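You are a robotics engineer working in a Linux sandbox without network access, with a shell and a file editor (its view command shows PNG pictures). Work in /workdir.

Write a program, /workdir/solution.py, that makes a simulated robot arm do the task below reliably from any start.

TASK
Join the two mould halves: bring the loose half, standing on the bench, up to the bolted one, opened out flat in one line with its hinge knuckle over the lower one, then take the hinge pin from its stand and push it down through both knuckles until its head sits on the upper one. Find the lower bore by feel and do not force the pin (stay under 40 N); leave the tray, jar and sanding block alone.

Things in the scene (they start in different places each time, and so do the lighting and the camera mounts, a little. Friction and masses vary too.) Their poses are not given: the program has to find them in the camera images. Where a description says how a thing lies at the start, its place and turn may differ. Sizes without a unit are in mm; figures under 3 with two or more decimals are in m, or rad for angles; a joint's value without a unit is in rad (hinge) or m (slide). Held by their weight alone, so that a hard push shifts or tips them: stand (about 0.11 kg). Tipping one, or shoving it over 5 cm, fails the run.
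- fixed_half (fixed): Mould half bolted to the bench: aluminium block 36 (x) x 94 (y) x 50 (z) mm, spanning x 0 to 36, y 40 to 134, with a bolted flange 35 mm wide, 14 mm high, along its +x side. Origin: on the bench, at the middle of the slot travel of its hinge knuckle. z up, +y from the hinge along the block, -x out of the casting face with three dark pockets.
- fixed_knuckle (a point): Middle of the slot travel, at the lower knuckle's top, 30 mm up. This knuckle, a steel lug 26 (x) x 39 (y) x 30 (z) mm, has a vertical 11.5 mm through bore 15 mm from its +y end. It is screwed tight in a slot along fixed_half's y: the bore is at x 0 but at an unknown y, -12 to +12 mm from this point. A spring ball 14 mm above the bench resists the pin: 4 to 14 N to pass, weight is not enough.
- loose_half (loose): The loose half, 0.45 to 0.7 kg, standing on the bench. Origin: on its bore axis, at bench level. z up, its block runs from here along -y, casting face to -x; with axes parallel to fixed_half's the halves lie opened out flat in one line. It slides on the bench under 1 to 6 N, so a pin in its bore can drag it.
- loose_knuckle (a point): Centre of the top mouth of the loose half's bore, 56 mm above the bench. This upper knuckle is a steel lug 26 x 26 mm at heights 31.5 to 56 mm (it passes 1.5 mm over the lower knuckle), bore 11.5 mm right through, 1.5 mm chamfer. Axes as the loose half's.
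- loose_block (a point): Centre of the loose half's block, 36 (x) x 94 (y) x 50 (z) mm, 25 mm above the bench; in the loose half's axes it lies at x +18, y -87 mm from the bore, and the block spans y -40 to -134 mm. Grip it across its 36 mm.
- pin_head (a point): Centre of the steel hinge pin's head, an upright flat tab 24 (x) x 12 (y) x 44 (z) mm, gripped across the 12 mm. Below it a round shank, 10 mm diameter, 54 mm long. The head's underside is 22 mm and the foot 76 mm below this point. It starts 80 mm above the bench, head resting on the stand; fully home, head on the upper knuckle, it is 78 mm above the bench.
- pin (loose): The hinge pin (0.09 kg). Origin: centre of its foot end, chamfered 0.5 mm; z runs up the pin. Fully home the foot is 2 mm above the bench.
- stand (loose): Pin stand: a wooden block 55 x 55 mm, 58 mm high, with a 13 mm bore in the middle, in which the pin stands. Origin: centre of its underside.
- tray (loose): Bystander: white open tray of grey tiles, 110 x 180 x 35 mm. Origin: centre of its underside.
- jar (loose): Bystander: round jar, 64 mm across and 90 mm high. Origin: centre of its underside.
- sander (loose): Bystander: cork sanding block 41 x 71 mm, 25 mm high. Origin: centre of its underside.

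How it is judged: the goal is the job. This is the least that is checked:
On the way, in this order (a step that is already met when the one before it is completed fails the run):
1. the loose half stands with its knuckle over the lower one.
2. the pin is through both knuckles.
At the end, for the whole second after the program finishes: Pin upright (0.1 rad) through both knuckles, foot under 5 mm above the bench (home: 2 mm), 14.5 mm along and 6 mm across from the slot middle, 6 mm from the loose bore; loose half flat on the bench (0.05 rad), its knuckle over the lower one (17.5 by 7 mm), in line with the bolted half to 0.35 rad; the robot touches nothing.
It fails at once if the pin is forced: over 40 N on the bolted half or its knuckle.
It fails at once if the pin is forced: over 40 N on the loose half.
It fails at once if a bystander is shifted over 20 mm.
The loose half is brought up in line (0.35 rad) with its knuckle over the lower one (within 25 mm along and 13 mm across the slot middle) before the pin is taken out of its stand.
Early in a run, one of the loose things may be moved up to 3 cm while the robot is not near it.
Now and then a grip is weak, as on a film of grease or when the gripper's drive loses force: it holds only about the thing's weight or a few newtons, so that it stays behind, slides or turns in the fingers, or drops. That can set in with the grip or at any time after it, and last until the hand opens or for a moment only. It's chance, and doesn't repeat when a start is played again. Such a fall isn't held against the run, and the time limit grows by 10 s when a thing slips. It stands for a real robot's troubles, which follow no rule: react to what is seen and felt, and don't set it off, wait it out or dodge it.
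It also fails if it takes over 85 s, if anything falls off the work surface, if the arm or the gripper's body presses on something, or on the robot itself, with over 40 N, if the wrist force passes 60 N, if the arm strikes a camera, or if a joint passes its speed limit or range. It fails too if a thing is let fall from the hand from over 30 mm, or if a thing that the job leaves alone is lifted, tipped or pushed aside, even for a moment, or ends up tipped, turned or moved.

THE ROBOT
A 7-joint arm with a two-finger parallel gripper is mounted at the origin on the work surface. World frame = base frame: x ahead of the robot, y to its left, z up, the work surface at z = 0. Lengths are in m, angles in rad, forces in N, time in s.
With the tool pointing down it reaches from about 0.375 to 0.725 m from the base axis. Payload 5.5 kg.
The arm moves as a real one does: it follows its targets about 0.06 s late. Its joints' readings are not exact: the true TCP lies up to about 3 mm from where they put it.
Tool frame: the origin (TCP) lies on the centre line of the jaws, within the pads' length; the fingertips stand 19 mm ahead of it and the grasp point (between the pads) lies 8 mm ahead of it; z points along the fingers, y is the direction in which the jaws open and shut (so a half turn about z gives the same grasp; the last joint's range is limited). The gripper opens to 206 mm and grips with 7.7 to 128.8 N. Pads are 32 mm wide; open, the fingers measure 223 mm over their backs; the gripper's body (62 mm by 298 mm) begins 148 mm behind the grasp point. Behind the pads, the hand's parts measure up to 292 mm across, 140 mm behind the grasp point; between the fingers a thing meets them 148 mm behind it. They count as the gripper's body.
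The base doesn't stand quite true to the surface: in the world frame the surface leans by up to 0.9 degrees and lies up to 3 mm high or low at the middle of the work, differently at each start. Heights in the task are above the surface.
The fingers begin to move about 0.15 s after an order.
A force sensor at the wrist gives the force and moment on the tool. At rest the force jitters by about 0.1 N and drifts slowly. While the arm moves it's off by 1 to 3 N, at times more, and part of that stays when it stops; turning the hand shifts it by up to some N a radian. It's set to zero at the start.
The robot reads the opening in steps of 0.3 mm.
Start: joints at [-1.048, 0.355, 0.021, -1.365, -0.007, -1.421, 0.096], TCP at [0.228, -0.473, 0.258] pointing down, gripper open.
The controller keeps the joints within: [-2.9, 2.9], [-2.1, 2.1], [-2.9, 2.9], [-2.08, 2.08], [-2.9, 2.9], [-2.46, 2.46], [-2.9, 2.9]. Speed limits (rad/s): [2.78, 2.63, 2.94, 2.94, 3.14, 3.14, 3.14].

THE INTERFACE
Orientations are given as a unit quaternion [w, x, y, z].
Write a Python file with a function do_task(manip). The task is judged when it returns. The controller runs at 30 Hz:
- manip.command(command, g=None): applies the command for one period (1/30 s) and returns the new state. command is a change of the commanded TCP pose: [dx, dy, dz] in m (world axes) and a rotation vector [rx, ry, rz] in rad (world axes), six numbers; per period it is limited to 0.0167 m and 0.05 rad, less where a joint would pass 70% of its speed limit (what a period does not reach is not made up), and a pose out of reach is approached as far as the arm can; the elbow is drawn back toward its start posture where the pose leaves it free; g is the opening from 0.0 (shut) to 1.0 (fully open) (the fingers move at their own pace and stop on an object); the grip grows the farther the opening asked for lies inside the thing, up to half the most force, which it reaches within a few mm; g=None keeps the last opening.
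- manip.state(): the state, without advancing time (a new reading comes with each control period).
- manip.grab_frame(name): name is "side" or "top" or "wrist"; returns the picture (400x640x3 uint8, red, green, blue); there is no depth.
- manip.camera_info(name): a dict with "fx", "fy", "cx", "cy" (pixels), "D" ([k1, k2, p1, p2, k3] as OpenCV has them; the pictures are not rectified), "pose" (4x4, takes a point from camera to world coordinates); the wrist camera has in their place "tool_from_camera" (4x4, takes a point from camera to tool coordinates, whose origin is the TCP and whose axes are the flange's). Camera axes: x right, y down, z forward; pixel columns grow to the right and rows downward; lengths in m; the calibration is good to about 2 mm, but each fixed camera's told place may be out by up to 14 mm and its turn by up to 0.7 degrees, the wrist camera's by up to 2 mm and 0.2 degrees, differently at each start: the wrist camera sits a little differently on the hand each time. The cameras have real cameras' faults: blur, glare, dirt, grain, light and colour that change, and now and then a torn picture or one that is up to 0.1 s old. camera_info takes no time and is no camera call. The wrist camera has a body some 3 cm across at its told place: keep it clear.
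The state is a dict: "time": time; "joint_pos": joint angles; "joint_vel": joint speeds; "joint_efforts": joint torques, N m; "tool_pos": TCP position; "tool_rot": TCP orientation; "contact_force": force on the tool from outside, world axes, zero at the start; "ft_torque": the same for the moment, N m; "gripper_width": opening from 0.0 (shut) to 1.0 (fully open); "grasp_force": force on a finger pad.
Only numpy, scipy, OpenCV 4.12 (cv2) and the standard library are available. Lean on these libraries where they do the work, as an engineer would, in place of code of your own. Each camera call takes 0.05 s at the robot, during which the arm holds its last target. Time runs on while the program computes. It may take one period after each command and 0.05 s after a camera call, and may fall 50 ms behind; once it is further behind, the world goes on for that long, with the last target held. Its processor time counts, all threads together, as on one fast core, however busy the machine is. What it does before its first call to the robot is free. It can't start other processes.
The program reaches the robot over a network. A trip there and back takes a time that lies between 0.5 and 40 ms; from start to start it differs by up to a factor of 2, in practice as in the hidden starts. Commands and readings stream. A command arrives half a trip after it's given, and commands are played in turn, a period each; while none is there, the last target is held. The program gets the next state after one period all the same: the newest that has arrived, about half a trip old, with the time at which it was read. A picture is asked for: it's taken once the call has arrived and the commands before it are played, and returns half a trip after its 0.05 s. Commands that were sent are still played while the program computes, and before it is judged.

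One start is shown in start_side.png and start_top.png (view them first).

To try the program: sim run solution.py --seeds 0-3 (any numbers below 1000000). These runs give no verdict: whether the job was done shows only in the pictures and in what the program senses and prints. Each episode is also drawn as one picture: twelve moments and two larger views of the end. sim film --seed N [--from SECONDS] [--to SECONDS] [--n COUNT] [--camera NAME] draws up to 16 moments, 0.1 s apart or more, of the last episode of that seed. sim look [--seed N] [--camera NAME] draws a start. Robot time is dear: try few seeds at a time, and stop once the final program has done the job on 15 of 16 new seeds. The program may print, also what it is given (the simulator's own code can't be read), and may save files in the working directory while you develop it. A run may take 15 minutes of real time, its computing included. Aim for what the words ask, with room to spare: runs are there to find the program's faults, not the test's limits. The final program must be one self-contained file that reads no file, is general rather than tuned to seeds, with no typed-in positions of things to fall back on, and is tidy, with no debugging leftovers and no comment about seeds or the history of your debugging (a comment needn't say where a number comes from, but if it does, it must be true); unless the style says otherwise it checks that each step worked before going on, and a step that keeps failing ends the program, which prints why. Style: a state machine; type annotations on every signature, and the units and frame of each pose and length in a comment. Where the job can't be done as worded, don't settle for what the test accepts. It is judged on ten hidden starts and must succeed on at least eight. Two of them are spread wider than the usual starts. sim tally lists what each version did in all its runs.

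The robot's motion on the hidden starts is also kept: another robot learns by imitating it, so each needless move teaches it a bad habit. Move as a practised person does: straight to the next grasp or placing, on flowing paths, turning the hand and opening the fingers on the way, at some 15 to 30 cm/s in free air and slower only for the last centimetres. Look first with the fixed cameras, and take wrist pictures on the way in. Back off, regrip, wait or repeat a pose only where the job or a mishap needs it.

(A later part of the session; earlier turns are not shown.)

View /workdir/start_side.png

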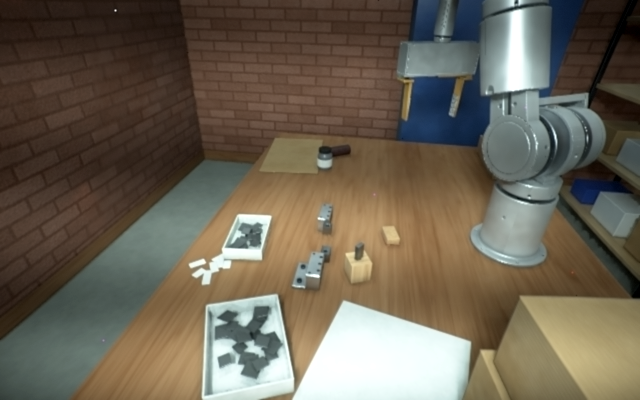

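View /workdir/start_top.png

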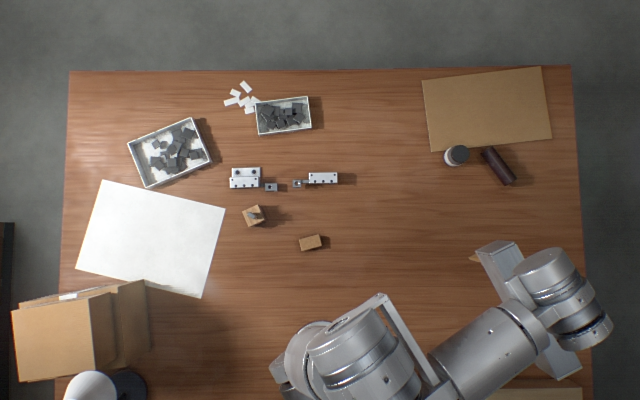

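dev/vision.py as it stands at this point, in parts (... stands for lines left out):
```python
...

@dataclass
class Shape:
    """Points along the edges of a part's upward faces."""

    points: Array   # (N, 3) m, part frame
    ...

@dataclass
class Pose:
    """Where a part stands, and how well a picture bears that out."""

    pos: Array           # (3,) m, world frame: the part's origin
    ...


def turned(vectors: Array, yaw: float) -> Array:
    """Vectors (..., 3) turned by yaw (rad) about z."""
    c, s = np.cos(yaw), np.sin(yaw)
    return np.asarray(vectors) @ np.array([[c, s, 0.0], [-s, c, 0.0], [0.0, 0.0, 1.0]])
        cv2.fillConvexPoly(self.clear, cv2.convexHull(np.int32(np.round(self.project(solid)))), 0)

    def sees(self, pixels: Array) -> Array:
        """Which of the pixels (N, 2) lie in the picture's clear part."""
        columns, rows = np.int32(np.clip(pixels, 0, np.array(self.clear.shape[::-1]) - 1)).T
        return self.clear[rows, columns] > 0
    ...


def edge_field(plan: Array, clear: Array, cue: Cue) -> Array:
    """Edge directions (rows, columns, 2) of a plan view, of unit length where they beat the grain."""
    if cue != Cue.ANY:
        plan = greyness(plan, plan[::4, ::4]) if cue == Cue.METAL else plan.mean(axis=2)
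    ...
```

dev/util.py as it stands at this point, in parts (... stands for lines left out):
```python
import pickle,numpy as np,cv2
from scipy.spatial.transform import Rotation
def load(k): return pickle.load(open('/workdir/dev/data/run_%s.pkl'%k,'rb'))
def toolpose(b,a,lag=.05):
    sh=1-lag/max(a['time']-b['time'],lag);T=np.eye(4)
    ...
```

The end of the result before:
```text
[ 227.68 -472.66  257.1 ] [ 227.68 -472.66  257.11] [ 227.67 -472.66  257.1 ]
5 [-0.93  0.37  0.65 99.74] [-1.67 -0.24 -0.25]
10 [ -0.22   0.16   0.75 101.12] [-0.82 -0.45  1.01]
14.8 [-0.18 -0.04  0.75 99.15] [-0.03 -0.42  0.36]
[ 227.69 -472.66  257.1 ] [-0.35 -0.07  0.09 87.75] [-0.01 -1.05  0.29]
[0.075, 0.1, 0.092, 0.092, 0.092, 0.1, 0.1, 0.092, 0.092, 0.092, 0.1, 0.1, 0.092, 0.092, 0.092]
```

```bash
cd /workdir; cat > solution.py <<'E'
"""Join the two mould halves and push the hinge pin home.

Lengths are in m, angles in rad, forces in N and times in s, unless marked as mm.
The world frame is the robot's base frame. A "hand pose" is (x, y, z, yaw): the TCP in the world
frame and the turn of the tool's x axis about world z, with the tool pointing down.
"""
from __future__ import annotations

from dataclasses import dataclass, field, replace
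from enum import Enum, IntEnum, auto
from typing import Any, Callable, Optional, Sequence

import cv2
import numpy as np
from scipy.optimize import least_squares
from scipy.spatial.transform import Rotation

cv2.setNumThreads(1)

Array = np.ndarray
MM = 1e-3
UP = np.array([0.0, 0.0, 1.0])
LEVEL = np.array([1.0, 1.0, 0.0, 1.0])   # picks x, y and yaw out of a hand pose
HEIGHT = 1.0 - LEVEL                     # picks z out of a hand pose


def turned(vectors: Array, yaw: float) -> Array:
    """Vectors (..., 3) turned by yaw (rad) about z."""
    c, s = np.cos(yaw), np.sin(yaw)
    return np.asarray(vectors) @ np.array([[c, s, 0.0], [-s, c, 0.0], [0.0, 0.0, 1.0]])


def wrapped(angle: float, period: float = 2 * np.pi) -> float:
    """The angle (rad) brought to within half a period of zero."""
    return (angle + period / 2) % period - period / 2


def level_distance(a: Array, b: Array) -> float:
    """Distance (m) between two world points, seen from above."""
    return float(np.linalg.norm(a[:2] - b[:2]))


# ---------------------------------------------------------------------------- the parts' shapes


class Cue(IntEnum):
    """How an edge shows. Only upward metal faces look grey: the sides mirror the bench."""

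    METAL = 0    # greyer than the wood on its inner side
    BRIGHT = 1   # brighter on its inner side
    ANY = 2      # any change of colour


@dataclass(frozen=True)
class Shape:
    """Points along the edges of a part's upward faces."""

    points: Array   # (N, 3) m, part frame
    inward: Array   # (N, 3) unit normals of the edges, pointing into the face, part frame
    cues: Array     # (N,) the Cue of each point

    def __add__(self, other: Shape) -> Shape:
        return Shape(np.r_[self.points, other.points], np.r_[self.inward, other.inward], np.r_[self.cues, other.cues])

    @property
    def middle(self) -> Array:
        """Middle of the outline, at the origin's height (m, part frame)."""
        return (self.points.min(axis=0) + self.points.max(axis=0)) * [0.5, 0.5, 0.0]


def polyline(corners: Sequence[tuple[float, float]], z: float, cue: Cue = Cue.METAL, step: float = 4.0) -> Shape:
    """The edge through corners listed anticlockwise round a face at height z (mm, part frame)."""
    points, inward = [], []
    for a, b in zip(np.array(corners[:-1], float), np.array(corners[1:], float)):
        length = float(np.linalg.norm(b - a))
        along = (b - a) / length
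        for s in np.linspace(2.0, length - 2.0, max(2, round(length / step))):
            points.append([*(a + s * along), z])
            inward.append([-along[1], along[0], 0.0])
    return Shape(np.array(points) * MM, np.array(inward), np.full(len(points), cue))


def rectangle(x0: float, x1: float, y0: float, y1: float, z: float, cue: Cue = Cue.METAL, step: float = 4.0) -> Shape:
    """The outline of a rectangular face (mm, part frame)."""
    return polyline([(x0, y0), (x1, y0), (x1, y1), (x0, y1), (x0, y0)], z, cue, step)


def dark_disc(x: float, y: float, z: float, radius: float) -> Shape:
    """The rim of a hole or bolt head that is darker than the face round it (mm, part frame)."""
    angles = np.arange(8) * np.pi / 4
    outward = np.c_[np.cos(angles), np.sin(angles), np.zeros(8)]
    return Shape(([x, y, z] + radius * outward) * MM, outward, np.full(8, Cue.BRIGHT))


def block_holes(side: int) -> Shape:
    """The five holes in a block's top, as measured in wrist pictures; side is the sign of its y."""
    holes = [dark_disc(5.5, side * y, 50, 4.0) for y in (60, 87, 114)]
    holes += [dark_disc(27, side * y, 50, 2.8) for y in (49, 125)]
    return sum(holes[1:], holes[0])


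def box(x0: float, x1: float, y0: float, y1: float, z0: float, z1: float) -> Array:
    """The corners (8, 3), in m, of a box given in mm."""
    return np.array([[x, y, z] for x in (x0, x1) for y in (y0, y1) for z in (z0, z1)]) * MM


# Origins: the halves' as the task gives them; the lower lug's on its bore axis at bench level;
# the pin's at its foot. STAND is given in the frame of a pin that stands in it.
LOOSE = (polyline([(0, -40), (0, -134), (36, -134), (36, -40), (14, -40)], 50)
         + rectangle(-13, 13, -13, 13, 56, step=3.0) + block_holes(-1))
FIXED = (polyline([(36, 134), (0, 134), (0, 40), (36, 40)], 50)
         + polyline([(42, 40), (71, 40), (71, 134), (42, 134)], 14)
         + block_holes(1) + dark_disc(53.5, 60, 20, 6.0) + dark_disc(53.5, 114, 20, 6.0))
LOWER_LUG = rectangle(-13, 13, -24, 15, 30, step=3.0) + dark_disc(0, 0, 30, 5.75)
TAB = rectangle(-12, 12, -6, 6, 98, step=1.5)
TAB_ENDS = polyline([(12, -5), (12, 5)], 98, step=1.5) + polyline([(-12, 5), (-12, -5)], 98, step=1.5)
STAND = rectangle(-27.5, 27.5, -27.5, 27.5, 54, Cue.ANY)
UPPER_LUG_SOLID = box(-15, 15, -40, 15, 31, 56)


@dataclass(frozen=True)
class Pose:
    """Where a part stands, and how well a picture bears that out."""

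    pos: Array                                                 # (3,) m, world frame: the part's origin
    yaw: float                                                 # rad about world z
    lean: Array = field(default_factory=lambda: np.zeros(2))   # the bench's rise per m of world x and y
    score: float = 0.0                                         # 0 to 1

    def to_world(self, local: Array) -> Array:
        """Points (..., 3) in the part frame to the world frame (m)."""
        a, b = self.lean
        return self.pos + turned(local, self.yaw) @ np.array([[1.0, 0.0, a], [0.0, 1.0, b], [-a, -b, 1.0]])

    def to_local(self, point: Array) -> Array:
        """A world point to the part frame (m), leaving the lean aside."""
        return turned(point - self.pos, -self.yaw)

    def bench_at(self, point: Array) -> Array:
        """The point (m, world frame) below or above the given one on the plane this part stands on."""
        return np.r_[point[:2], self.pos[2] + self.lean @ (point - self.pos)[:2]]


# ---------------------------------------------------------------------------- vision

EDGE_FLOOR = 3.0   # grey levels over two pixels: weaker steps are grain
Sighting = tuple[Shape, Pose]


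def greyness(colours: Array, background: Array) -> Array:
    """Blue in excess of the background's tint, so that wood comes to nothing in light and shade."""
    tint = np.median(background[..., 2] / (background[..., 0] + 1.0))
    return colours[..., 2] - float(np.clip(tint, 0.4, 0.9)) * colours[..., 0]


def edge_field(plan: Array, clear: Array, cue: Cue) -> Array:
    """Edge directions (rows, columns, 2) of a plan view, of unit length where they beat the grain."""
    if cue != Cue.ANY:
        plan = greyness(plan, plan[::4, ::4]) if cue == Cue.METAL else plan.mean(axis=2)
    plan = cv2.GaussianBlur(plan, (0, 0), 0.6)
    gx, gy = cv2.Sobel(plan, -1, 1, 0), cv2.Sobel(plan, -1, 0, 1)
    if cue == Cue.ANY:   # doubled angles, which have no sign
        power = np.sum(gx * gx + gy * gy, axis=2)
        edges = np.dstack([np.sum(gx * gx - gy * gy, axis=2), np.sum(2 * gx * gy, axis=2)])
        scale = power + 4 * np.median(power[::3, ::3]) + 100
    else:
        power = gx * gx + gy * gy
        edges = np.dstack([gx, gy])
        scale = np.sqrt(power + 16 * np.median(power[::3, ::3]) + 100)
    return np.float32(edges * (clear / scale)[..., None])


class View:
    """One picture with its camera, in which shapes are searched for and fitted."""

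    def __init__(self, image: Array, info: dict[str, Any], pose: Array) -> None:
        """pose: 4x4, takes a point from the camera to the world frame (m)."""
        self.image = cv2.GaussianBlur(image.astype(np.float32), (0, 0), 0.7)
        self.matrix = np.array([[info["fx"], 0, info["cx"]], [0, info["fy"], info["cy"]], [0, 0, 1.0]])
        self.distortion = np.asarray(info["D"], float)
        self.rotation, self.centre = pose[:3, :3], pose[:3, 3]
        self.clear = np.zeros(image.shape[:2], np.uint8)   # 1 where nothing known blocks the view
        self.clear[3:-3, 3:-3] = 1

    def project(self, points: Array) -> Array:
        """World points (N, 3), in m, to pixels (N, 2)."""
        local = (points - self.centre) @ self.rotation
        flat = local[:, :2] / np.maximum(local[:, 2:], MM)
        r2 = np.sum(flat ** 2, axis=1, keepdims=True)
        k1, k2, _, _, k3 = self.distortion
        return flat * (1 + r2 * (k1 + r2 * (k2 + r2 * k3))) * np.diag(self.matrix)[:2] + self.matrix[:2, 2]

    def block(self, corners: Array) -> None:
        """Ignore what lies behind the convex solid with these corners (m, world frame)."""
        cv2.fillConvexPoly(self.clear, cv2.convexHull(np.int32(np.round(self.project(corners)))), 0)

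    def sees(self, pixels: Array) -> Array:
        """Which of the pixels (N, 2) lie in the picture's clear part."""
        columns, rows = np.int32(np.clip(np.round(pixels), 0, np.array(self.clear.shape[::-1]) - 1)).T
        return self.clear[rows, columns] > 0

    def plan(self, centre: Array, half: Array, cell: float) -> tuple[Array, Array]:
        """The picture and its clear part, laid on the level plane through centre (m, world frame).

        Columns run along world x and rows along y, for half (2,) cells of size cell (m) each way.
        """
        corner = centre - np.r_[half * cell, 0.0] - self.centre
        rays = self.rotation.T @ np.c_[[cell, 0, 0], [0, cell, 0], corner]
        maps = cv2.initUndistortRectifyMap(self.matrix, self.distortion, np.linalg.inv(rays), np.eye(3),
                                           tuple(int(n) for n in 2 * half + 1), cv2.CV_32FC1)
        return (cv2.remap(self.image, *maps, cv2.INTER_LINEAR, borderMode=cv2.BORDER_REPLICATE),
                cv2.remap(self.clear, *maps, cv2.INTER_NEAREST))

    def match(self, shape: Shape, centre: Array, reach: Array, yaws: Array, cell: float) -> tuple[Array, Array]:
        """Best edge agreement (0 to 1) over the yaws (rad), and that yaw, on a grid of places.

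        The grid puts the shape's middle within reach (x, y in m) of centre (m, world frame), in
        steps of cell (m).
        """
        level = centre + UP * np.median(shape.points[:, 2])
        offsets = []
        for yaw in yaws:
            rays = centre + turned(shape.points - shape.middle, yaw) - self.centre
            on_plane = self.centre + rays * (level[2] - self.centre[2]) / rays[:, 2:]
            offsets.append(np.int32(np.round((on_plane - level)[:, :2] / cell)))
        radius = np.abs(offsets).max(axis=(0, 1))
        plan, clear = self.plan(level, np.int32(np.round(reach / cell)) + radius, cell)
        fields = {cue: edge_field(plan, clear, Cue(cue)) for cue in np.unique(shape.cues)}
        scores = []
        for yaw, offset in zip(yaws, offsets):
            angles = (np.arctan2(shape.inward[:, 1], shape.inward[:, 0]) + yaw) * np.where(shape.cues == Cue.ANY, 2, 1)
            columns, rows = (offset + radius).T
            score = 0.0
            for cue, edges in fields.items():
                template = np.zeros((*(2 * radius[::-1] + 1), 2), np.float32)
                own = shape.cues == cue
                np.add.at(template, (rows[own], columns[own]), np.c_[np.cos(angles), np.sin(angles)][own])
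                score = score + cv2.matchTemplate(edges, template, cv2.TM_CCORR)
            scores.append(score / len(angles))
        return np.max(scores, axis=0), np.asarray(yaws)[np.argmax(scores, axis=0)]

    def contrast(self, shape: Shape, pose: Pose, steps: Array) -> tuple[Array, Array, Array]:
        """The shape's pixels (N, 2), their inward normals (N, 2), and the edge strength in grey
        levels (N, steps) at the given steps (pixels) along those normals."""
        pixels = self.project(pose.to_world(shape.points))
        along = self.project(pose.to_world(shape.points + MM * np.cross(shape.inward, UP))) - pixels
        normals = along[:, ::-1] * [1, -1] / np.linalg.norm(along, axis=1, keepdims=True)
        outer, inner = (cv2.remap(self.image, np.float32(pixels[:, None] + (steps[:, None] + side) * normals[:, None]),
                                  None, cv2.INTER_LINEAR, borderMode=cv2.BORDER_REPLICATE) for side in (-1, 1))
        change = inner - outer
        by_cue = [greyness(change, outer[shape.cues != Cue.BRIGHT, 0]), change.mean(axis=2), np.abs(change).mean(axis=2)]
        return pixels, normals, np.choose(shape.cues[:, None], by_cue)

    def edges(self, shape: Shape, pose: Pose, span: float) -> tuple[Array, Array, Array, Array]:
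        """Seek each of the shape's points up to span pixels along its normal.

        Returns the pixels found (N, 2), the normals (N, 2), a weight (N,) that is zero for hidden
        or missing edges, and which points are in view (N,).
        """
        steps = np.arange(-span - 0.5, span + 0.6, 0.5)
        pixels, normals, strength = self.contrast(shape, pose, steps)
        best = 1 + np.argmax((strength * np.exp(-0.5 * (steps / span) ** 2))[:, 1:-1], axis=1)
        before, peak, after = (strength[np.arange(len(best)), best + k] for k in (-1, 0, 1))
        shift = np.clip(0.5 * (before - after) / np.minimum(before - 2 * peak + after, -1e-6), -2, 2)
        peak = np.maximum(peak, EDGE_FLOOR)
        visible = self.sees(pixels)
        weights = (peak - EDGE_FLOOR) / (peak + EDGE_FLOOR) * (np.abs(shift) < 2) * visible
        return pixels + (steps[best] + 0.5 * shift)[:, None] * normals, normals, weights, visible

    def fit(self, sightings: Sequence[Sighting], height_doubt: float, lean_doubt: float = 1e-6) -> list[Pose]:
        """Refine the poses of parts that stand on one plane, the first part's, on the picture's edges.

        The doubts say how far that plane may be out in height (m) and in lean. A pose's score is
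        the share of its visible edge that lies where the pose puts it.
        """
        shapes, guesses = zip(*sightings)
        cues = np.concatenate([shape.cues for shape in shapes])
        # Unknowns, in units of their doubts: the plane's height and lean, the pixels by which glare
        # swells the outlines and shrinks the holes, and each part's x, y and yaw.
        doubts = np.r_[height_doubt, lean_doubt, lean_doubt, 0.7, 0.7, np.tile([0.03, 0.03, 0.5], len(shapes))]

        def poses(unknowns: Array) -> list[Pose]:
            p = unknowns * doubts
            plane = Pose(guesses[0].pos + UP * p[0], 0.0, guesses[0].lean + p[1:3])
            return [Pose(plane.bench_at(guess.pos + [dx, dy, 0.0]), guess.yaw + turn, plane.lean)
                    for guess, (dx, dy, turn) in zip(guesses, p[5:].reshape(-1, 3))]

        def gaps(unknowns: Array, found: Array, normals: Array) -> Array:
            points = np.concatenate([pose.to_world(shape.points) for shape, pose in zip(shapes, poses(unknowns))])
            swell = np.r_[(unknowns * doubts)[3:5], 0.0][cues]
            return np.sum((self.project(points) - found) * normals, axis=1) - swell

        unknowns = np.zeros(len(doubts))
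        unit = np.eye(len(doubts))
        for span in (4.0, 2.5, 1.5):
            parts = [self.edges(shape, pose, span) for shape, pose in zip(shapes, poses(unknowns))]
            found, normals, weights, visible = (np.concatenate(column) for column in zip(*parts))
            base = gaps(unknowns, found, normals)
            slopes = np.transpose([(gaps(unknowns + 1e-3 * step, found, normals) - base) / 1e-3 for step in unit])
            jacobian, start = np.r_[weights[:, None] * slopes, unit], np.r_[weights * base, unknowns]
            unknowns = unknowns + least_squares(lambda step: start + jacobian @ step, np.zeros(len(doubts)),
                                                lambda step: jacobian.copy(), loss="soft_l1", f_scale=0.2 * span,
                                                x_scale="jac", max_nfev=8).x
        agrees = (weights > 0.15) & (np.abs(gaps(unknowns, found, normals)) < 1.0)
        ends = np.cumsum([len(shape.cues) for shape in shapes])[:-1]
        return [replace(pose, score=float(good.sum() / max(seen.sum(), 0.3 * len(seen))))
                for pose, good, seen in zip(poses(unknowns), np.split(agrees, ends), np.split(visible, ends))]


def peaks(scores: Array, centre: Array, cell: float, count: int) -> list[tuple[Array, tuple[int, int]]]:
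    """The highest local maxima on a grid of places: position (m, world frame) and grid index."""
    rows, columns = np.nonzero(scores == cv2.dilate(scores, np.ones((7, 7), np.uint8)))
    order = np.argsort(-scores[rows, columns])[:count]
    half = np.array(scores.shape) // 2
    return [(centre + cell * np.array([column - half[1], row - half[0], 0]), (row, column))
            for row, column in zip(rows[order], columns[order])]


def search(view: View, shape: Shape, centre: Array, reach: Array, yaws: Array, cell: float) -> Pose:
    """The best rough pose of a shape; the arguments are those of View.match."""
    scores, best_yaws = view.match(shape, centre, reach, yaws, cell)
    (place, index), = peaks(scores, centre, cell, 1)
    yaw = float(best_yaws[index])
    return Pose(place - turned(shape.middle, yaw), yaw, score=float(scores[index]))


def search_near(view: View, shape: Shape, guess: Pose, reach: float, turn: float = 0.0) -> Pose:
    """The best rough pose of a shape within reach (m) and turn (rad) of a guess."""
    yaws = guess.yaw + np.linspace(-turn, turn, 1 + 2 * round(turn / 0.06))
    centre = guess.pos + turned(shape.middle, guess.yaw)
    return replace(search(view, shape, centre, np.full(2, reach), yaws, 2 * MM), lean=guess.lean)


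def search_pin(view: View, centre: Array, reach: Array, cell: float) -> list[Pose]:
    """Rough poses, best first, of a pin's tab amid its square stand; arguments as for View.match."""
    tab, yaws = view.match(TAB, centre, reach, np.arange(12) * np.pi / 12, cell)
    stand, _ = view.match(STAND, centre, reach, np.arange(9) * np.pi / 18, cell)
    both = np.sqrt(np.maximum(tab, 0) * np.maximum(cv2.dilate(stand, np.ones((3, 3), np.uint8)), 0))
    return [Pose(place, float(yaws[index]), score=float(both[index])) for place, index in peaks(both, centre, cell, 4)]


def pin_rise(view: View, pin: Pose, lowest: float, highest: float) -> Optional[float]:
    """How far (m) the pin lies up its own axis from the given pose; None if its tab isn't seen."""
    rises = np.arange(lowest, highest, 0.5 * MM)
    strength = np.array([view.contrast(TAB_ENDS, replace(pin, pos=pin.pos + UP * rise), np.zeros(1))[2]
                         .reshape(2, -1).mean(axis=1) for rise in rises])
    agreement = np.sum(np.sign(strength) * np.sqrt(np.abs(strength)), axis=1)
    best = int(np.argmax(agreement))
    return float(rises[best]) if agreement[best] > 2 * np.sqrt(EDGE_FLOOR) else None


# ---------------------------------------------------------------------------- the arm

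PERIOD = 1 / 30
FULL_OPENING = 206 * MM
FINGERTIP = 19 * MM                              # ahead of the TCP
START_SAG = np.array([0, -0.4, 0.5, 0]) * MM     # hand pose: the first target less the first reading
FINGER = np.r_[box(-17, 17, 0, 9, 19, 20), box(-17, 17, 0, 14, -131, -130)]   # tool frame, y from the pad's face
HAND_ROW = 275                                   # the hand fills the wrist picture from this row down
CRUISE, TURN_RATE, RAMP = 0.27, 1.4, 0.6         # m/s, rad/s, and s to reach them


@dataclass(frozen=True)
class Stroke:
    """A smooth change of the hand pose. Strokes overlap and add up, which rounds the path."""

    start: float      # s on the arm's clock
    duration: float   # s
    change: Array     # hand pose (m, rad)

    def share(self, time: float) -> float:
        """The part of the change made by this time (s): speed rises and falls on a cosine."""
        ramp = min(self.duration / 2, RAMP)

        def covered(t: float) -> float:
            u = min(max(t, 0.0), ramp)
            return (u - ramp / np.pi * np.sin(np.pi * u / ramp)) / 2 + max(t - ramp, 0.0)

        t = min(time - self.start, self.duration)
        return (covered(t) - covered(t - self.duration + ramp)) / (self.duration - ramp)


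def travel_time(change: Array) -> float:
    """The time (s) in which to make a change of hand pose through free air."""
    return RAMP + max(float(np.linalg.norm(change[:3])) / CRUISE, abs(change[3]) / TURN_RATE)


def tool_rotation(state: dict[str, Any]) -> Rotation:
    """The tool's orientation in the world frame."""
    return Rotation.from_quat(state["tool_rot"], scalar_first=True)


def hand_pose(position: Array, rotation: Rotation) -> Array:
    """The hand pose of a tool at this position (m) and orientation, both in the world frame."""
    x_axis = rotation.apply([1.0, 0.0, 0.0])
    return np.r_[position, np.arctan2(x_axis[1], x_axis[0])]


class Arm:
    """Plays strokes to the robot, one period at a time, and takes pictures on the way."""

    def __init__(self, manip: Any) -> None:
        self.manip = manip
        self.state = manip.state()
        self.sent = self.pose + START_SAG   # hand pose last commanded
        self.origin = self.sent.copy()      # hand pose to which the strokes add
        self.strokes: list[Stroke] = []
        self.sink = 0.0                     # m/s at which the origin goes down
        self.clock = 0.0                    # s
        self.opening = FULL_OPENING         # m, as ordered
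        self.wrist = manip.camera_info("wrist")
        self.mount = np.array(self.wrist["tool_from_camera"], float)   # 4x4, camera to tool frame, m
        self.pictured = self.pose           # hand pose at the last wrist picture

    @property
    def pose(self) -> Array:
        """The hand pose as read."""
        return hand_pose(self.state["tool_pos"], tool_rotation(self.state))

    @property
    def goal(self) -> Array:
        """The hand pose at which the strokes end."""
        return self.origin + sum(stroke.change for stroke in self.strokes)

    @property
    def width(self) -> float:
        """The opening as read (m)."""
        return self.state["gripper_width"] * FULL_OPENING

    @property
    def force(self) -> Array:
        """The force on the tool (N, world axes), with the sensor's offset still in it."""
        return np.array(self.state["contact_force"])

    def move_by(self, change: Array, duration: float, delay: float = 0.0) -> None:
        """Add a stroke: a change of hand pose that begins after delay (s) and takes duration (s)."""
        self.strokes.append(Stroke(self.clock + delay, duration, np.array(change, float)))

    def hold(self, pose: Array) -> None:
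        """Drop all strokes and make this hand pose the target."""
        self.origin, self.strokes, self.sink = pose.copy(), [], 0.0

    def brake(self) -> None:
        """Drop all strokes and come smoothly to rest."""
        velocity = (self.planned(self.clock + PERIOD) - self.planned(self.clock)) / PERIOD
        change = velocity * 0.3   # the second half of a 0.6 s stroke begins at this velocity
        self.hold(self.sent - change / 2)
        self.move_by(change, 0.6, -0.3)

    def planned(self, time: float) -> Array:
        """The hand pose that the strokes give at this time (s on the arm's clock)."""
        return self.origin + sum(stroke.change * stroke.share(time) for stroke in self.strokes)

    def tick(self, lead: float = 0.0) -> None:
        """Play one period; lead (s) sends the target that far ahead of the plan."""
        self.clock += PERIOD
        self.origin[2] -= self.sink * PERIOD
        step = self.planned(self.clock + lead) - self.sent
        step[:3] /= max(1.0, np.linalg.norm(step[:3]) / 0.014)
        step[3] = np.clip(step[3], -0.0495, 0.0495)
        self.sent = self.sent + step
        self.state = self.manip.command(np.r_[step[:3], 0.0, 0.0, step[3]], self.opening / FULL_OPENING)

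    def run(self, duration: float, healthy: Callable[[], bool] = lambda: True) -> bool:
        """Play for duration (s); False as soon as the check fails."""
        for _ in range(round(duration / PERIOD)):
            self.tick()
            if not healthy():
                return False
        return True

    def finish(self, early: float = 0.0, healthy: Callable[[], bool] = lambda: True) -> bool:
        """Play until early (s) before the last stroke's end; False as soon as the check fails."""
        end = max((stroke.start + stroke.duration for stroke in self.strokes), default=0.0)
        return self.run(end - early - self.clock, healthy)

    def look(self) -> View:
        """Take a wrist picture. The target leads before the call and catches up after it."""
        self.tick(lead=PERIOD)
        before = self.state
        image = self.manip.grab_frame("wrist")
        self.state = after = self.manip.state()
        self.clock += 2 * PERIOD
        early = 0.05 / max(after["time"] - before["time"], 0.05)   # the picture is 0.05 s older than `after`
        rotation = Rotation.concatenate([tool_rotation(before), tool_rotation(after)]).mean([early, 1 - early])
        tool = np.eye(4)
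        tool[:3, :3] = rotation.as_matrix()
        tool[:3, 3] = early * np.array(before["tool_pos"]) + (1 - early) * np.array(after["tool_pos"])
        self.pictured = hand_pose(tool[:3, 3], rotation)
        view = View(image, self.wrist, tool @ self.mount)
        view.clear[HAND_ROW:] = 0
        for side in (-1, 1):
            view.block(tool[:3, 3] + rotation.apply((FINGER + [0.0, self.width / 2, 0.0]) * [1, side, 1]))
        return view

    def look_from(self, name: str) -> View:
        """Take a picture with a fixed camera."""
        info = self.manip.camera_info(name)
        return View(self.manip.grab_frame(name), info, np.array(info["pose"], float))


# ---------------------------------------------------------------------------- the job

WORK_CENTRE = np.array([0.52, 0.0, 0.0])   # m, world frame: middle of the bench within the arm's reach
WORK_REACH = np.array([0.26, 0.56])        # m each way in world x and y
GOOD_FIT = 0.55                            # least score of a fit that is believed

HALF_GRIP = np.array([18, -76, 56]) * MM   # TCP in the loose half's frame: at its weight, fingertips above the tray
HALF_WIDTH, HALF_OPENING = 36 * MM, 56 * MM
HALF_SQUEEZE = 0.6 * MM                    # ordered inside the block: a light grip
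HALF_LIFT = 7 * MM

PIN_GRIP = 89 * MM                         # TCP above the pin's foot: the pads cover 28 mm of the tab
TAB_WIDTH, PIN_OPENING = 12 * MM, 40 * MM
PIN_SQUEEZE = 4 * MM                       # ordered inside the tab: a firm grip

# Heights of the pin's foot above the bench.
IN_STAND, CARRIED, UPPER_TOP, LOWER_TOP, HOME = 4 * MM, 88 * MM, 56 * MM, 30 * MM, 2 * MM
# The pin's speed (mm/s) against its foot's height (mm): slow wherever it may touch down.
FEED_HEIGHTS = (6, 10, 24, 27, 34, 42, 50, 54, 60, 72, 85)
FEED_SPEEDS = (6, 14, 14, 7, 7, 20, 20, 11, 11, 35, 55)
TOUCH_FORCE, ENTRY_FORCE, FEEL_FORCE, BALL_FORCE, SEAT_FORCE = 5.0, 11.0, 6.0, 22.0, 7.0
BORE_PLAY = 0.75 * MM                      # of the shank in a bore, each way

MOST_VISITS = 6                            # to any one state
TIME_LIMIT = 80.0


class State(Enum):
    LOOK = auto()
    SURVEY = auto()
    REACH_HALF = auto()
    GRIP_HALF = auto()
    CARRY_HALF = auto()
    RELEASE_HALF = auto()
    REACH_PIN = auto()
    GRIP_PIN = auto()
    CARRY_PIN = auto()
    ENTER_UPPER_BORE = auto()
    ENTER_LOWER_BORE = auto()
    FEEL_FOR_BORE = auto()
    PRESS_HOME = auto()
    RELEASE_PIN = auto()
    FIND_LOST_PIN = auto()
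    WITHDRAW = auto()
    DONE = auto()


class GiveUp(Exception):
    """The job can't go on; the message says why."""


class Job:
    """The state machine. Each state is the method of its name, which returns the next state."""

    def __init__(self, manip: Any) -> None:
        self.arm = Arm(manip)
        self.visits = dict.fromkeys(State, 0)
        self.overview: Optional[View] = None   # the top camera's picture
        self.fixed: Optional[Pose] = None
        self.loose: Optional[Pose] = None
        self.lower: Optional[Pose] = None      # the lower lug
        self.pin: Optional[Pose] = None        # while it isn't in the hand
        self.slot: Optional[float] = None      # m along the fixed half's y: where the lower bore is
        self.joined = False                    # the loose half stands over the lower knuckle
        self.foot = np.zeros(3)                # m: the held pin's foot from the TCP, along hand x, y and world z
        self.tare = np.zeros(3)                # N, world axes: the force read when nothing is touched

    def run(self) -> None:
        """Step through the states until the job is done."""
        state = State.LOOK
        while state is not State.DONE:
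            self.visits[state] += 1
            if self.visits[state] > MOST_VISITS:
                raise GiveUp(f"{state.name} keeps failing")
            if self.arm.state["time"] > TIME_LIMIT:
                raise GiveUp(f"out of time before {state.name}")
            state = getattr(self, state.name.lower())()

    def setback(self, what: str, then: State) -> State:
        """Report a step that didn't work and name the state that deals with it."""
        print(f"{self.arm.state['time']:.1f} s: {what}; next {then.name}")
        return then

    # ------------------------------------------------------------------------ finding things

    def find_halves(self, view: View) -> None:
        """Search a wide picture for whichever half is still missing."""
        def find(shape: Shape, centre: Array, reach: Array) -> Optional[Pose]:
            rough = search(view, shape, centre, reach, np.arange(36) * np.pi / 18, 5.5 * MM)
            pose, = view.fit([(shape, rough)], 2 * MM)
            return pose if pose.score > 0.65 and rough.score > 0.35 else None

        if self.fixed is None:
            self.fixed = find(FIXED + LOWER_LUG, WORK_CENTRE, WORK_REACH)
        if self.fixed is not None and self.loose is None:
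            view.block(self.fixed.to_world(box(-3, 74, 37, 137, 0, 50)))
            self.loose = (find(LOOSE, self.fixed.to_world([0.0, -0.15, 0.0]), np.full(2, 0.15))
                          or find(LOOSE, WORK_CENTRE, WORK_REACH))

    def find_pin(self, view: View, least_score: float) -> None:
        """Search a wide picture for the pin in its stand, away from the halves."""
        halves = np.r_[self.fixed.to_world(FIXED.points), self.loose.to_world(LOOSE.points)]
        for pin in search_pin(view, WORK_CENTRE + UP * IN_STAND, WORK_REACH, 3.5 * MM):
            if pin.score > least_score and np.linalg.norm((halves - pin.pos)[:, :2], axis=1).min() > 25 * MM:
                self.pin = pin
                return

    def look(self) -> State:
        """Find the halves with the top camera."""
        self.overview = self.arm.look_from("top")
        self.find_halves(self.overview)
        if self.loose is not None:
            return State.REACH_HALF
        return self.setback("a half isn't in the top picture", State.LOOK if self.visits[State.LOOK] < 3 else State.SURVEY)

    def survey(self) -> State:
        """Look over the bench from high up with the wrist camera for what is missing."""
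        arm = self.arm
        radius, offset = ((0.43, 0.2), (0.56, 0.0), (0.45, -0.3), (0.48, 0.6))[(self.visits[State.SURVEY] - 1) % 4]
        bearing = offset + (np.arctan2(self.fixed.pos[1], self.fixed.pos[0]) if self.fixed else 0.0)
        self.travel(np.array([radius * np.cos(bearing), radius * np.sin(bearing), 0.26, bearing]), PIN_OPENING)
        arm.finish()
        view = arm.look()
        if self.joined:
            self.find_pin(view, 0.6)
            if self.pin is not None:
                return State.REACH_PIN
        else:
            self.find_halves(view)
            if self.loose is not None:
                return State.REACH_HALF
        return self.setback("still not found", State.SURVEY)

    def sight_halves(self, view: View, reach: float) -> bool:
        """Update both halves from a wrist picture of the hinge, each within reach (m) of where it was."""
        loose = search_near(view, LOOSE, self.loose, reach, 0.06 + 4 * reach)
        fixed = search_near(view, FIXED, replace(self.fixed, pos=self.fixed.pos + loose.pos - self.loose.pos), reach)
        loose, fixed = view.fit([(LOOSE, loose), (FIXED, fixed)], 4 * MM, 0.008)
        if min(loose.score, fixed.score) < GOOD_FIT:
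            return False
        self.loose, self.fixed = loose, fixed
        if self.slot is None:
            self.slot = float(fixed.to_local(loose.pos)[1])
        self.lower = replace(fixed, pos=fixed.to_world([0.0, self.slot, 0.0]))
        return True

    # ------------------------------------------------------------------------ reaching

    def travel(self, goal: Array, opening: float) -> None:
        """Start towards a hand pose, setting the opening (m) on the way; a low hand rises first."""
        arm = self.arm
        way = goal - arm.goal
        duration = travel_time(way)
        if way[2] > 0:
            arm.move_by(way * HEIGHT, RAMP + way[2] / CRUISE)
            arm.move_by(way * LEVEL, duration, 0.35)
            arm.run(0.6)
        else:
            arm.move_by(way * LEVEL, duration)
            arm.move_by(way * HEIGHT, duration, 0.3 * RAMP)
        arm.opening = opening

    def reach(self, guess: Array, opening: float, aim: Callable[[View, float], Optional[Array]]) -> bool:
        """Bring the open fingers round a thing, steering by wrist pictures on the way in.

        guess is the hand pose of the grasp. aim gives a better one from a picture and from how far
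        (m) the thing may be from where it was last seen. Ends just before the hand comes to rest.
        """
        arm = self.arm
        way = (guess - arm.goal) * [1, 1, 0, 0]
        short = way * min(1.0, 0.02 / max(np.linalg.norm(way), MM))   # so that corrections carry on forward
        self.travel(guess + HEIGHT * 0.085 - short, opening)
        arm.finish(early=0.55)
        doubt = 0.07
        for _ in range(6):
            grasp = aim(arm.look(), doubt)
            if grasp is None:
                doubt = 0.07
                arm.run(0.3)
                continue
            way = grasp - arm.goal
            if doubt < 0.07 and np.linalg.norm(way[:2]) < 9 * MM and abs(way[3]) < 0.15:
                arm.move_by(way * LEVEL, 0.45)
                arm.move_by(way * HEIGHT, 1.0)
                arm.finish(early=0.15)
                return True
            duration = travel_time(way * LEVEL) + 0.1
            arm.move_by(way * LEVEL, duration)
            arm.move_by(HEIGHT * (way[2] + 0.045), duration + 0.2)
            arm.run(duration - 0.1)
            doubt = 0.025
        return False

    def grip(self, width: float, squeeze: float) -> bool:
        """Close on a thing of this width (m), ordering squeeze (m) less; True if it is there."""
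        arm = self.arm
        arm.opening = width - squeeze
        arm.run(1.0, lambda: arm.state["grasp_force"] < 7.0 or arm.width > width + MM)
        arm.run(0.1)
        return abs(arm.width - width) < 1.5 * MM and arm.state["grasp_force"] > 0.5

    def let_go(self, opening: float) -> None:
        """Open to opening (m) and wait until the pads are clear."""
        arm = self.arm
        clear = min(arm.width + 12 * MM, opening - 2 * MM)
        arm.opening = opening
        arm.run(1.0, lambda: arm.width < clear)

    # ------------------------------------------------------------------------ the loose half

    def half_grasp(self) -> Array:
        """The hand pose that grips the loose half, with the camera over its knuckle."""
        return np.r_[self.loose.to_world(HALF_GRIP), wrapped(self.loose.yaw + np.pi / 2)]

    def reach_half(self) -> State:
        """Go to the loose half."""
        def aim(view: View, doubt: float) -> Optional[Array]:
            loose, = view.fit([(LOOSE, search_near(view, LOOSE, self.loose, doubt, 4 * doubt))], 3 * MM)
            if loose.score < GOOD_FIT:
                return None
            self.loose = loose
            return self.half_grasp()

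        if self.reach(self.half_grasp(), HALF_OPENING, aim):
            return State.GRIP_HALF
        self.loose = None
        return self.setback("the loose half isn't under the hand", State.SURVEY)

    def grip_half(self) -> State:
        """Grip the block, then measure both knuckles while the hand is still."""
        arm = self.arm
        if not self.grip(HALF_WIDTH, HALF_SQUEEZE):
            self.let_go(HALF_OPENING)
            return self.setback("the block isn't between the pads", State.REACH_HALF)
        for _ in range(3):
            view = arm.look()
            loose, = view.fit([(LOOSE, search_near(view, LOOSE, self.loose, 8 * MM, 0.06))], 3 * MM)
            if loose.score < GOOD_FIT:
                continue
            view.block(loose.to_world(UPPER_LUG_SOLID))
            guess = replace(self.lower or self.fixed, lean=loose.lean)
            lower = search_near(view, LOWER_LUG, replace(guess, pos=loose.bench_at(guess.pos)), 0.05)
            lower, = view.fit([(LOWER_LUG, lower)], MM)
            if lower.score > GOOD_FIT or self.lower is not None:
                break
        else:
            self.let_go(HALF_OPENING)
            return self.setback("the knuckles can't be seen", State.REACH_HALF)

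        # The pads have centred the block, so what sideways offset it shows is the camera's own.
        across = turned([0.0, 1.0, 0.0], arm.pictured[3])
        error = float(np.clip((loose.to_world(HALF_GRIP) - arm.pictured[:3]) @ across, -3.5 * MM, 3.5 * MM))
        arm.mount[1, 3] += error
        self.loose = replace(loose, pos=loose.pos - error * across)
        if self.lower is None:
            self.lower = replace(lower, pos=lower.pos - error * across, yaw=self.fixed.yaw)
        return State.CARRY_HALF

    def carry_half(self) -> State:
        """Lift the half just clear, swing it into line, run it up to the hinge and set it down."""
        arm = self.arm
        turn = wrapped(self.lower.yaw - self.loose.yaw)
        hand = arm.pose[:3]
        way = self.lower.pos + turned(hand - self.loose.pos, turn) - arm.goal[:3]
        axis = turned([0.0, 1.0, 0.0], self.lower.yaw)
        along, across = np.r_[axis * (way @ axis), 0.0], np.r_[way - axis * (way @ axis), turn] * LEVEL
        duration = travel_time(along) + 0.3
        arm.move_by(HEIGHT * HALF_LIFT, 0.45)
        arm.move_by(across, 0.8 * duration, 0.2)
        arm.move_by(along, duration, 0.25)
        arm.move_by(HEIGHT * (way[2] + 2 * MM - HALF_LIFT), 0.7, duration - 0.45)
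        if not arm.finish(0.15, lambda: abs(arm.width - HALF_WIDTH) < 2 * MM and arm.state["grasp_force"] > 0.5):
            arm.brake()
            arm.finish()
            return self.setback("the half slipped from the pads", State.RELEASE_HALF)

        self.tare = arm.force
        floor = arm.goal[2] - 5 * MM
        arm.sink = 7 * MM
        arm.run(1.5, lambda: (arm.force - self.tare)[2] < 3.0 and arm.pose[2] > floor)
        arm.hold(arm.goal * LEVEL + arm.pose * HEIGHT)
        return State.RELEASE_HALF

    def release_half(self) -> State:
        """Let go of the half and check that its knuckle is over the lower one."""
        arm = self.arm
        self.let_go(HALF_OPENING)
        yaw = arm.pose[3] - np.pi / 2
        self.loose = replace(self.loose, pos=arm.pose[:3] - turned(HALF_GRIP, yaw), yaw=yaw)
        for doubt in (0.012, 0.04, 0.08):
            view = arm.look()
            loose, = view.fit([(LOOSE, search_near(view, LOOSE, self.loose, doubt, 5 * doubt))], 3 * MM)
            if loose.score > GOOD_FIT:
                break
        else:
            return self.setback("the half can't be seen", State.REACH_HALF)
        self.loose = loose

        miss = level_distance(loose.pos, self.lower.pos)
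        if miss > 3 * MM or abs(wrapped(loose.yaw - self.lower.yaw)) > 0.08:
            way = self.half_grasp() - arm.goal
            between_pads = abs(turned(way[:3], -arm.pose[3])[1]) < 5 * MM and abs(way[3]) < 0.15
            if between_pads:
                arm.move_by(way, travel_time(way))
                arm.finish(early=0.15)
            return self.setback(f"the half stands {miss / MM:.0f} mm off", State.GRIP_HALF if between_pads else State.REACH_HALF)

        self.joined = True
        seen_from_top = self.fixed
        loose, fixed = view.fit([(LOOSE, loose), (FIXED, search_near(view, FIXED, self.lower, 16 * MM))], 3 * MM, 0.008)
        if fixed.score > GOOD_FIT and abs(fixed.to_local(self.lower.pos)[0]) < 2 * MM:
            self.loose, self.fixed = loose, replace(fixed, yaw=self.lower.yaw)
            self.slot = float(fixed.to_local(self.lower.pos)[1])
        else:
            self.fixed = self.lower
        self.find_pin(self.overview, 0.6)
        if self.pin is None:
            return self.setback("the pin isn't in the top picture", State.SURVEY)
        self.pin = replace(self.pin, pos=self.pin.pos + self.fixed.pos - seen_from_top.pos)
        return State.REACH_PIN

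    # ------------------------------------------------------------------------ the pin

    def pin_grasp(self) -> Array:
        """The hand pose that grips the standing pin's tab, with the camera away from the base."""
        bearing = np.arctan2(self.pin.pos[1], self.pin.pos[0])
        preferred = self.arm.goal[3] if self.visits[State.GRIP_PIN] else 0.5 * bearing + 0.2
        return np.r_[self.pin.to_world(UP * PIN_GRIP), preferred + wrapped(self.pin.yaw - preferred, np.pi)]

    def sight_tab(self, view: View, doubt: float) -> bool:
        """Update the pin in its stand from a wrist picture; it is within doubt (m) of where it was."""
        guess = replace(self.pin, pos=self.loose.bench_at(self.pin.pos) + UP * IN_STAND, lean=self.loose.lean)
        if doubt > 0.03:
            rough = search_pin(view, guess.pos, np.full(2, doubt), 2 * MM)[0]
        else:
            rough = search(view, TAB, guess.pos, np.full(2, doubt), guess.yaw + np.linspace(-0.2, 0.2, 3), MM)
        pin, = view.fit([(TAB, replace(rough, lean=guess.lean))], 0.5 * MM)
        if pin.score < GOOD_FIT:
            return False
        self.pin = pin
        return True

    def reach_pin(self) -> State:
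        """Go to the pin in its stand."""
        grasp = self.pin_grasp()

        def aim(view: View, doubt: float) -> Optional[Array]:
            if not self.sight_tab(view, doubt):
                return None
            return np.r_[self.pin.to_world(UP * PIN_GRIP), grasp[3] + wrapped(self.pin.yaw - grasp[3], np.pi)]

        if self.reach(grasp, PIN_OPENING, aim):
            return State.GRIP_PIN
        self.pin = None
        return self.setback("the pin isn't under the hand", State.SURVEY)

    def grip_pin(self) -> State:
        """Note where the tab is between the open fingers, and grip it."""
        arm = self.arm
        arm.finish()
        arm.opening = TAB_WIDTH - PIN_SQUEEZE
        self.sight_tab(arm.look(), 6 * MM)
        if not self.grip(TAB_WIDTH, PIN_SQUEEZE):
            self.let_go(PIN_OPENING)
            return self.setback("the tab isn't between the pads", State.REACH_PIN)
        self.foot = turned(self.pin.pos - arm.pose[:3], -arm.pose[3]) * [1, 0, 1]
        return State.CARRY_PIN

    def has_pin(self) -> bool:
        """Whether the tab is still between the pads."""
        return self.arm.width > TAB_WIDTH - 2 * MM

    def foot_at(self, hand: Array) -> Array:
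        """Where the held pin's foot is (m, world frame) with the hand at this pose."""
        return hand[:3] + turned(self.foot, hand[3])

    def foot_height(self, hand: Optional[Array] = None) -> float:
        """The foot's height (m) above the bench at the hinge, at this hand pose or else as read."""
        return float(self.foot_at(self.arm.pose if hand is None else hand)[2] - self.lower.pos[2])

    def steer_foot(self, point: Array, duration: float) -> None:
        """Start the foot sideways, for duration (s), to above a point (m, world frame)."""
        self.arm.move_by(np.r_[point - self.foot_at(self.arm.goal), 0.0] * LEVEL, duration)

    def push(self) -> float:
        """The force (N) with which the hand presses down."""
        return float((self.arm.force - self.tare)[2])

    def feed(self, floor: float, limit: float) -> bool:
        """Lower the pin until its foot is floor (m) above the bench; False if limit (N) stops it first."""
        arm = self.arm
        while self.foot_height() > floor and self.has_pin():
            if self.push() > limit or arm.pose[2] - arm.sent[2] > 12 * MM:
                arm.hold(arm.sent * LEVEL + arm.pose * HEIGHT)
                return False
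            heights = np.array([self.foot_height(), self.foot_height(arm.sent)]) / MM
            arm.sink = min(np.interp(heights, FEED_HEIGHTS, FEED_SPEEDS).min() * MM, arm.sink + 0.2 * PERIOD)
            arm.tick()
        return True

    def carry_pin(self) -> State:
        """Draw the pin from its stand and bring it over the hinge, turning to see both halves."""
        arm = self.arm
        turn = wrapped(self.lower.yaw - arm.goal[3])
        turn -= np.clip(turn, -0.4, 0.4)
        way = np.r_[self.loose.pos + UP * CARRIED - self.foot_at(arm.goal + [0, 0, 0, turn]), turn]
        arm.move_by(way * HEIGHT, 1.0)
        arm.move_by(way * LEVEL, travel_time(way * LEVEL), 0.75)
        if not arm.finish(0.3, self.has_pin):
            return self.setback("the pin slipped from the pads", State.FIND_LOST_PIN)
        return State.ENTER_UPPER_BORE

    def enter_upper_bore(self) -> State:
        """Check the pin in the hand, aim it at the upper bore and lower it in."""
        arm = self.arm
        view = arm.look()
        held = Pose(self.foot_at(arm.pictured), arm.pictured[3])
        slip = pin_rise(view, held, -30 * MM, 8 * MM)
        if slip is not None and slip < -3 * MM:
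            print(f"the pin has slid {-slip / MM:.0f} mm down in the pads")
            self.foot = self.foot + UP * slip
        if not self.sight_halves(view, 0.02 if self.visits[State.ENTER_UPPER_BORE] == 1 else 0.045):
            arm.run(0.3)
            return self.setback("the hinge can't be seen", State.ENTER_UPPER_BORE)
        self.steer_foot(self.loose.to_world(UP * UPPER_TOP), 0.5)
        self.tare = arm.force
        self.feed(UPPER_TOP + 12 * MM, 20.0)
        self.tare = arm.force
        if self.sight_halves(arm.look(), 0.012):
            self.steer_foot(self.loose.to_world(UP * UPPER_TOP), 0.35)
        entered = self.feed(UPPER_TOP - 9 * MM, ENTRY_FORCE)
        if not self.has_pin():
            return self.setback("the pin slipped from the pads", State.FIND_LOST_PIN)
        if entered:
            return State.ENTER_LOWER_BORE
        arm.move_by(HEIGHT * 15 * MM, 0.6)
        arm.finish()
        return self.setback("the pin met the upper knuckle", State.ENTER_UPPER_BORE)

    def enter_lower_bore(self) -> State:
        """Draw the half by the pin to where the lower bore should be, and feel whether it is."""
        arm = self.arm
        before = self.fixed.to_local(self.loose.pos)
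        if self.sight_halves(arm.look(), 0.008):
            # The shank is in the upper bore, against the side to which it has pushed the half.
            pushed = turned(self.fixed.to_local(self.loose.pos) - before, self.fixed.yaw) * [1, 1, 0]
            shank = self.loose.to_world(UP * 44 * MM) + pushed * min(1.0, BORE_PLAY / max(np.linalg.norm(pushed), 1e-6))
            self.foot[:2] = turned(shank - arm.pictured[:3], -arm.pictured[3])[:2]
        self.steer_foot(self.lower.to_world(UP * LOWER_TOP), 0.5)
        if self.feed(LOWER_TOP - 6 * MM, TOUCH_FORCE):
            return State.PRESS_HOME
        return State.FEEL_FOR_BORE

    def feel_for_bore(self) -> State:
        """Slide the foot lightly over the lower knuckle in a widening spiral until it sinks in."""
        arm = self.arm
        centre, top = arm.sent.copy(), arm.pose[2]
        pitch, speed, angle, trim = 1.4 * MM, 6 * MM, 0.0, 0.0   # m a turn, m/s, rad, m
        spot = centre
        while arm.pose[2] > top - 3 * MM:
            radius = pitch * angle / (2 * np.pi)
            if radius > 5 * MM or not self.has_pin():
                return self.setback("the lower bore wasn't found", State.RELEASE_PIN)
            if arm.pose[2] > top - 0.8 * MM or self.push() > FEEL_FORCE:
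                angle += speed * PERIOD / max(radius, MM)
                spot = centre + radius * np.array([np.cos(angle), np.sin(angle), 0.0, 0.0])
            excess = self.push() - FEEL_FORCE
            trim = float(np.clip(trim + 0.05 * MM * excess * PERIOD, -0.6 * MM, 0.6 * MM))
            arm.hold(spot * LEVEL + HEIGHT * (arm.pose[2] + trim + 0.06 * MM * excess))
            arm.tick()
        arm.hold(arm.sent * HEIGHT + np.r_[arm.pose[:3], arm.sent[3]] * LEVEL)
        return State.PRESS_HOME

    def press_home(self) -> State:
        """Push the pin past the spring ball until its head sits on the upper knuckle."""
        if self.feed(HOME + 6 * MM, BALL_FORCE):
            self.feed(HOME - 8 * MM, max(self.push(), 0.0) + SEAT_FORCE)
        self.arm.hold(self.arm.sent * LEVEL + self.arm.pose * HEIGHT)
        return State.RELEASE_PIN

    def release_pin(self) -> State:
        """Let go and see how high the pin stands; if it isn't home, grip it afresh."""
        arm = self.arm
        axis = self.foot_at(arm.pose)
        self.let_go(PIN_OPENING)
        home = Pose(np.r_[axis[:2], self.lower.pos[2] + HOME], arm.pose[3])
        for _ in range(3):
            view = arm.look()
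            rise = pin_rise(view, home, -8 * MM, 40 * MM)
            if rise is not None:
                break
        else:
            return self.setback("the pin isn't in the hinge", State.FIND_LOST_PIN)
        if rise < 7 * MM:
            return State.WITHDRAW
        foot = home.pos + UP * rise
        arm.move_by(HEIGHT * (foot[2] + PIN_GRIP - arm.goal[2]), 0.6)
        arm.finish(early=0.15)
        if not self.grip(TAB_WIDTH, PIN_SQUEEZE):
            return self.setback("the tab isn't between the pads", State.FIND_LOST_PIN)
        self.foot[2] = foot[2] - arm.pose[2]
        self.tare = arm.force
        return self.setback(f"the pin stands {rise / MM:.0f} mm proud",
                            State.ENTER_LOWER_BORE if rise > 20 * MM else State.PRESS_HOME)

    def find_lost_pin(self) -> State:
        """Stop, and go back for the pin."""
        self.arm.brake()
        self.let_go(PIN_OPENING)
        self.arm.finish()
        return State.REACH_PIN

    def withdraw(self) -> State:
        """Lift the open hand clear of the pin."""
        self.arm.move_by(HEIGHT * 0.06, 0.9)
        self.arm.finish()
        return State.DONE


def do_task(manip: Any) -> None:
    """Do the job, or stop and say why it can't be done."""
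    try:
        Job(manip).run()
        print("done: the pin is home")
    except GiveUp as reason:
        print(f"gave up: {reason}")
E
cat > dev/rec.txt <<'E'

_task = do_task
np.set_printoptions(precision=1, suppress=True)
_EV=[]
_NAMES={id(LOOSE):'L',id(FIXED):'F',id(LOWER_LUG):'lug',id(TAB):'tab'}
_fit=View.fit
def _f(self,s,*a,**k):
    r=_fit(self,s,*a,**k)
    _EV.append(('fit',len(_R[0].frames)-1,[(_NAMES.get(id(sh),'?'),vars(g),vars(p)) for (sh,g),p in zip(s,r)],self.rotation,self.centre,self.clear.copy()))
    if VERBOSE: print('   pic%d'%(len(_R[0].frames)-1),' | '.join('%s %s %.3f r%.2f s%.2f'%(_NAMES.get(id(sh),'?'),p.pos*1e3,p.yaw,g.score,p.score) for (sh,g),p in zip(s,r)), r[0].lean*1e3 if r[0].lean.any() else '')
    return r
View.fit=_f
_pr=pin_rise
def pin_rise(v,p,a,b):
    r=_pr(v,p,a,b); _EV.append(('rise',len(_R[0].frames)-1,vars(p),a,b,r,v.rotation,v.centre))
    if VERBOSE: print('   rise',r and round(r*1e3,1))
    return r
def _wrap(n):
    f=getattr(Job,n)
    def g(self):
        t0=self.arm.state['time'];i0=len(_R[0].log);r=f(self)
        F=np.array([l[2]['contact_force'] for l in _R[0].log[max(i0-1,0):]] or [np.zeros(3)])
        _EV.append(('state',n,t0,self.arm.state['time']))
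        x=''
        if n in('enter_upper_bore','enter_lower_bore','feel_for_bore','press_home','grip_pin'): x='foot %s h %.1f'%(self.foot*1e3,self.foot_height()*1e3)
        if n=='release_half': x='placed %s slot %s'%((self.loose.pos-self.lower.pos)*1e3,self.slot and round(self.slot*1e3,1))
        if n=='grip_half': x='grip %.0f mounty %.1f'%(self.arm.state['grasp_force'],(self.arm.mount[1,3]-self.arm.wrist['tool_from_camera'][1][3])*1e3)
        if VERBOSE or x: print('%.1f %s dFz %.0f..%.0f %s'%(t0,n,F[:,2].min()-F[0,2],F[:,2].max()-F[0,2],x))
        return r
    setattr(Job,n,g)
_R=[None]
class _Rec:
    def __init__(s, m): s.m=m; s.log=[]; s.frames=[]; s.infos={n:m.camera_info(n) for n in ('top','side','wrist')}
    def state(s): return s.m.state()
    def camera_info(s,n): return s.m.camera_info(n)
    def command(s,c,g=None):
        st=s.m.command(c,g); s.log.append((np.array(c),g,st)); return st
    def grab_frame(s,n):
        b=s.m.state(); im=s.m.grab_frame(n); s.frames.append((n,im,b,s.m.state())); return im
def do_task(manip):
    import pickle, zlib
    for st in State:
        if st is not State.DONE: _wrap(st.name.lower())
    r=_R[0]=_Rec(manip)
    try: _task(r)
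    finally:
        key='%06x'%(zlib.crc32(np.array(r.infos['top']['pose']).tobytes())>>8)+TAG; print('KEY',key)
        pickle.dump((r.infos,r.frames,r.log),open('/workdir/dev/data/run_%s.pkl'%key,'wb'))
        pickle.dump(_EV,open('/workdir/dev/data/ev_%s.pkl'%key,'wb'))
VERBOSE=True; TAG=''
E
cat > dev/go.sh <<'E'
#!/bin/bash
# usage: go.sh seeds [extra python lines file]
cd /workdir; cat solution.py dev/rec.txt $2 > dev/try.py; sim run dev/try.py --seeds $1
E
chmod +x dev/go.sh; dev/go.sh 1
```

```text
seed 1: ran (24.12 s, 0.35 s of it while the program computed)
  peaks (forces smoothed over 0.04 s; joint_speed as a share of its limit): {'wrist_N': 29.14, 'joint_speed': 0.52}
  printed:
       pic0 ? [612.5 140.3   0.2] 0.137 r0.68 s0.86 [-0. -0.]
       pic0 L [617.2  84.   -0. ] 0.149 r0.65 s0.92 [-0.  0.]
    0.0 look dFz 0..0 
       pic1 L [625.8  64.4  -0.5] 0.150 r0.73 s0.88 [-0.  0.]
       pic2 L [625.4  62.8  -2. ] 0.147 r0.84 s0.83 [-0.  0.]
    0.0 reach_half dFz -2..2 
       pic3 L [624.6  62.8  -1.9] 0.136 r0.52 s0.73 [-0.  0.]
       pic3 lug [620.7 116.6  -1.8] 0.135 r0.93 s0.87 [-0.  0.]
    4.6 grip_half dFz -6..1 grip 24 mounty 1.3
    5.3 carry_half dFz -1..10 
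       pic4 L [621.2 115.4  -2.6] 0.142 r0.55 s0.80 [-0.  0.]
       pic4 L [620.9 114.   -4.3] 0.147 r0.80 s0.80 | F [620.  121.3  -4.5] 0.116 r0.44 s0.82 [  0.1 -21. ]
    6.9 release_half dFz -4..38 placed [-1.1 -2.7 -2.5] slot -4.8
       pic5 tab [439.7 167.3  -1.5] 2.724 r0.51 s0.93 [  0.1 -21. ]
       pic6 tab [442.3 167.8  -1.4] 2.684 r0.86 s0.77 [  0.1 -21. ]
    7.3 reach_pin dFz -2..3 
       pic7 tab [441.3 168.2  -1.4] 2.731 r0.79 s0.92 [  0.1 -21. ]
    11.2 grip_pin dFz -1..0 foot [  0.2  -0.  -87.8] h 0.4
    11.9 carry_pin dFz -2..2 
       rise 2.5
       pic8 L [620.4 115.1  -2. ] 0.148 r0.88 s0.77 | F [619.6 121.5  -2.1] 0.129 r0.85 s0.79 [  0.4 -26. ]
       pic9 L [620.4 115.   -2.5] 0.150 r0.77 s0.83 | F [619.8 121.6  -2.7] 0.126 r0.83 s0.79 [  1.5 -27.2]
    13.6 enter_upper_bore dFz -0..1 foot [  0.2  -0.  -87.8] h 46.5
       pic10 L [620.5 115.1  -2.3] 0.150 r0.72 s0.77 | F [619.7 121.7  -2.5] 0.125 r0.80 s0.76 [  1.3 -27.2]
    15.9 enter_lower_bore dFz -1..0 foot [  0.5   0.  -87.8] h 23.9
    18.2 press_home dFz -1..8 foot [  0.5   0.  -87.8] h -4.4
       rise -2.0
    21.4 release_pin dFz -7..1 
    21.9 withdraw dFz -2..2 
    done: the pin is home
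    KEY 7b5a88
seed 1 drawn, picture: /workdir/pics/film_4_1.png
1 run
```

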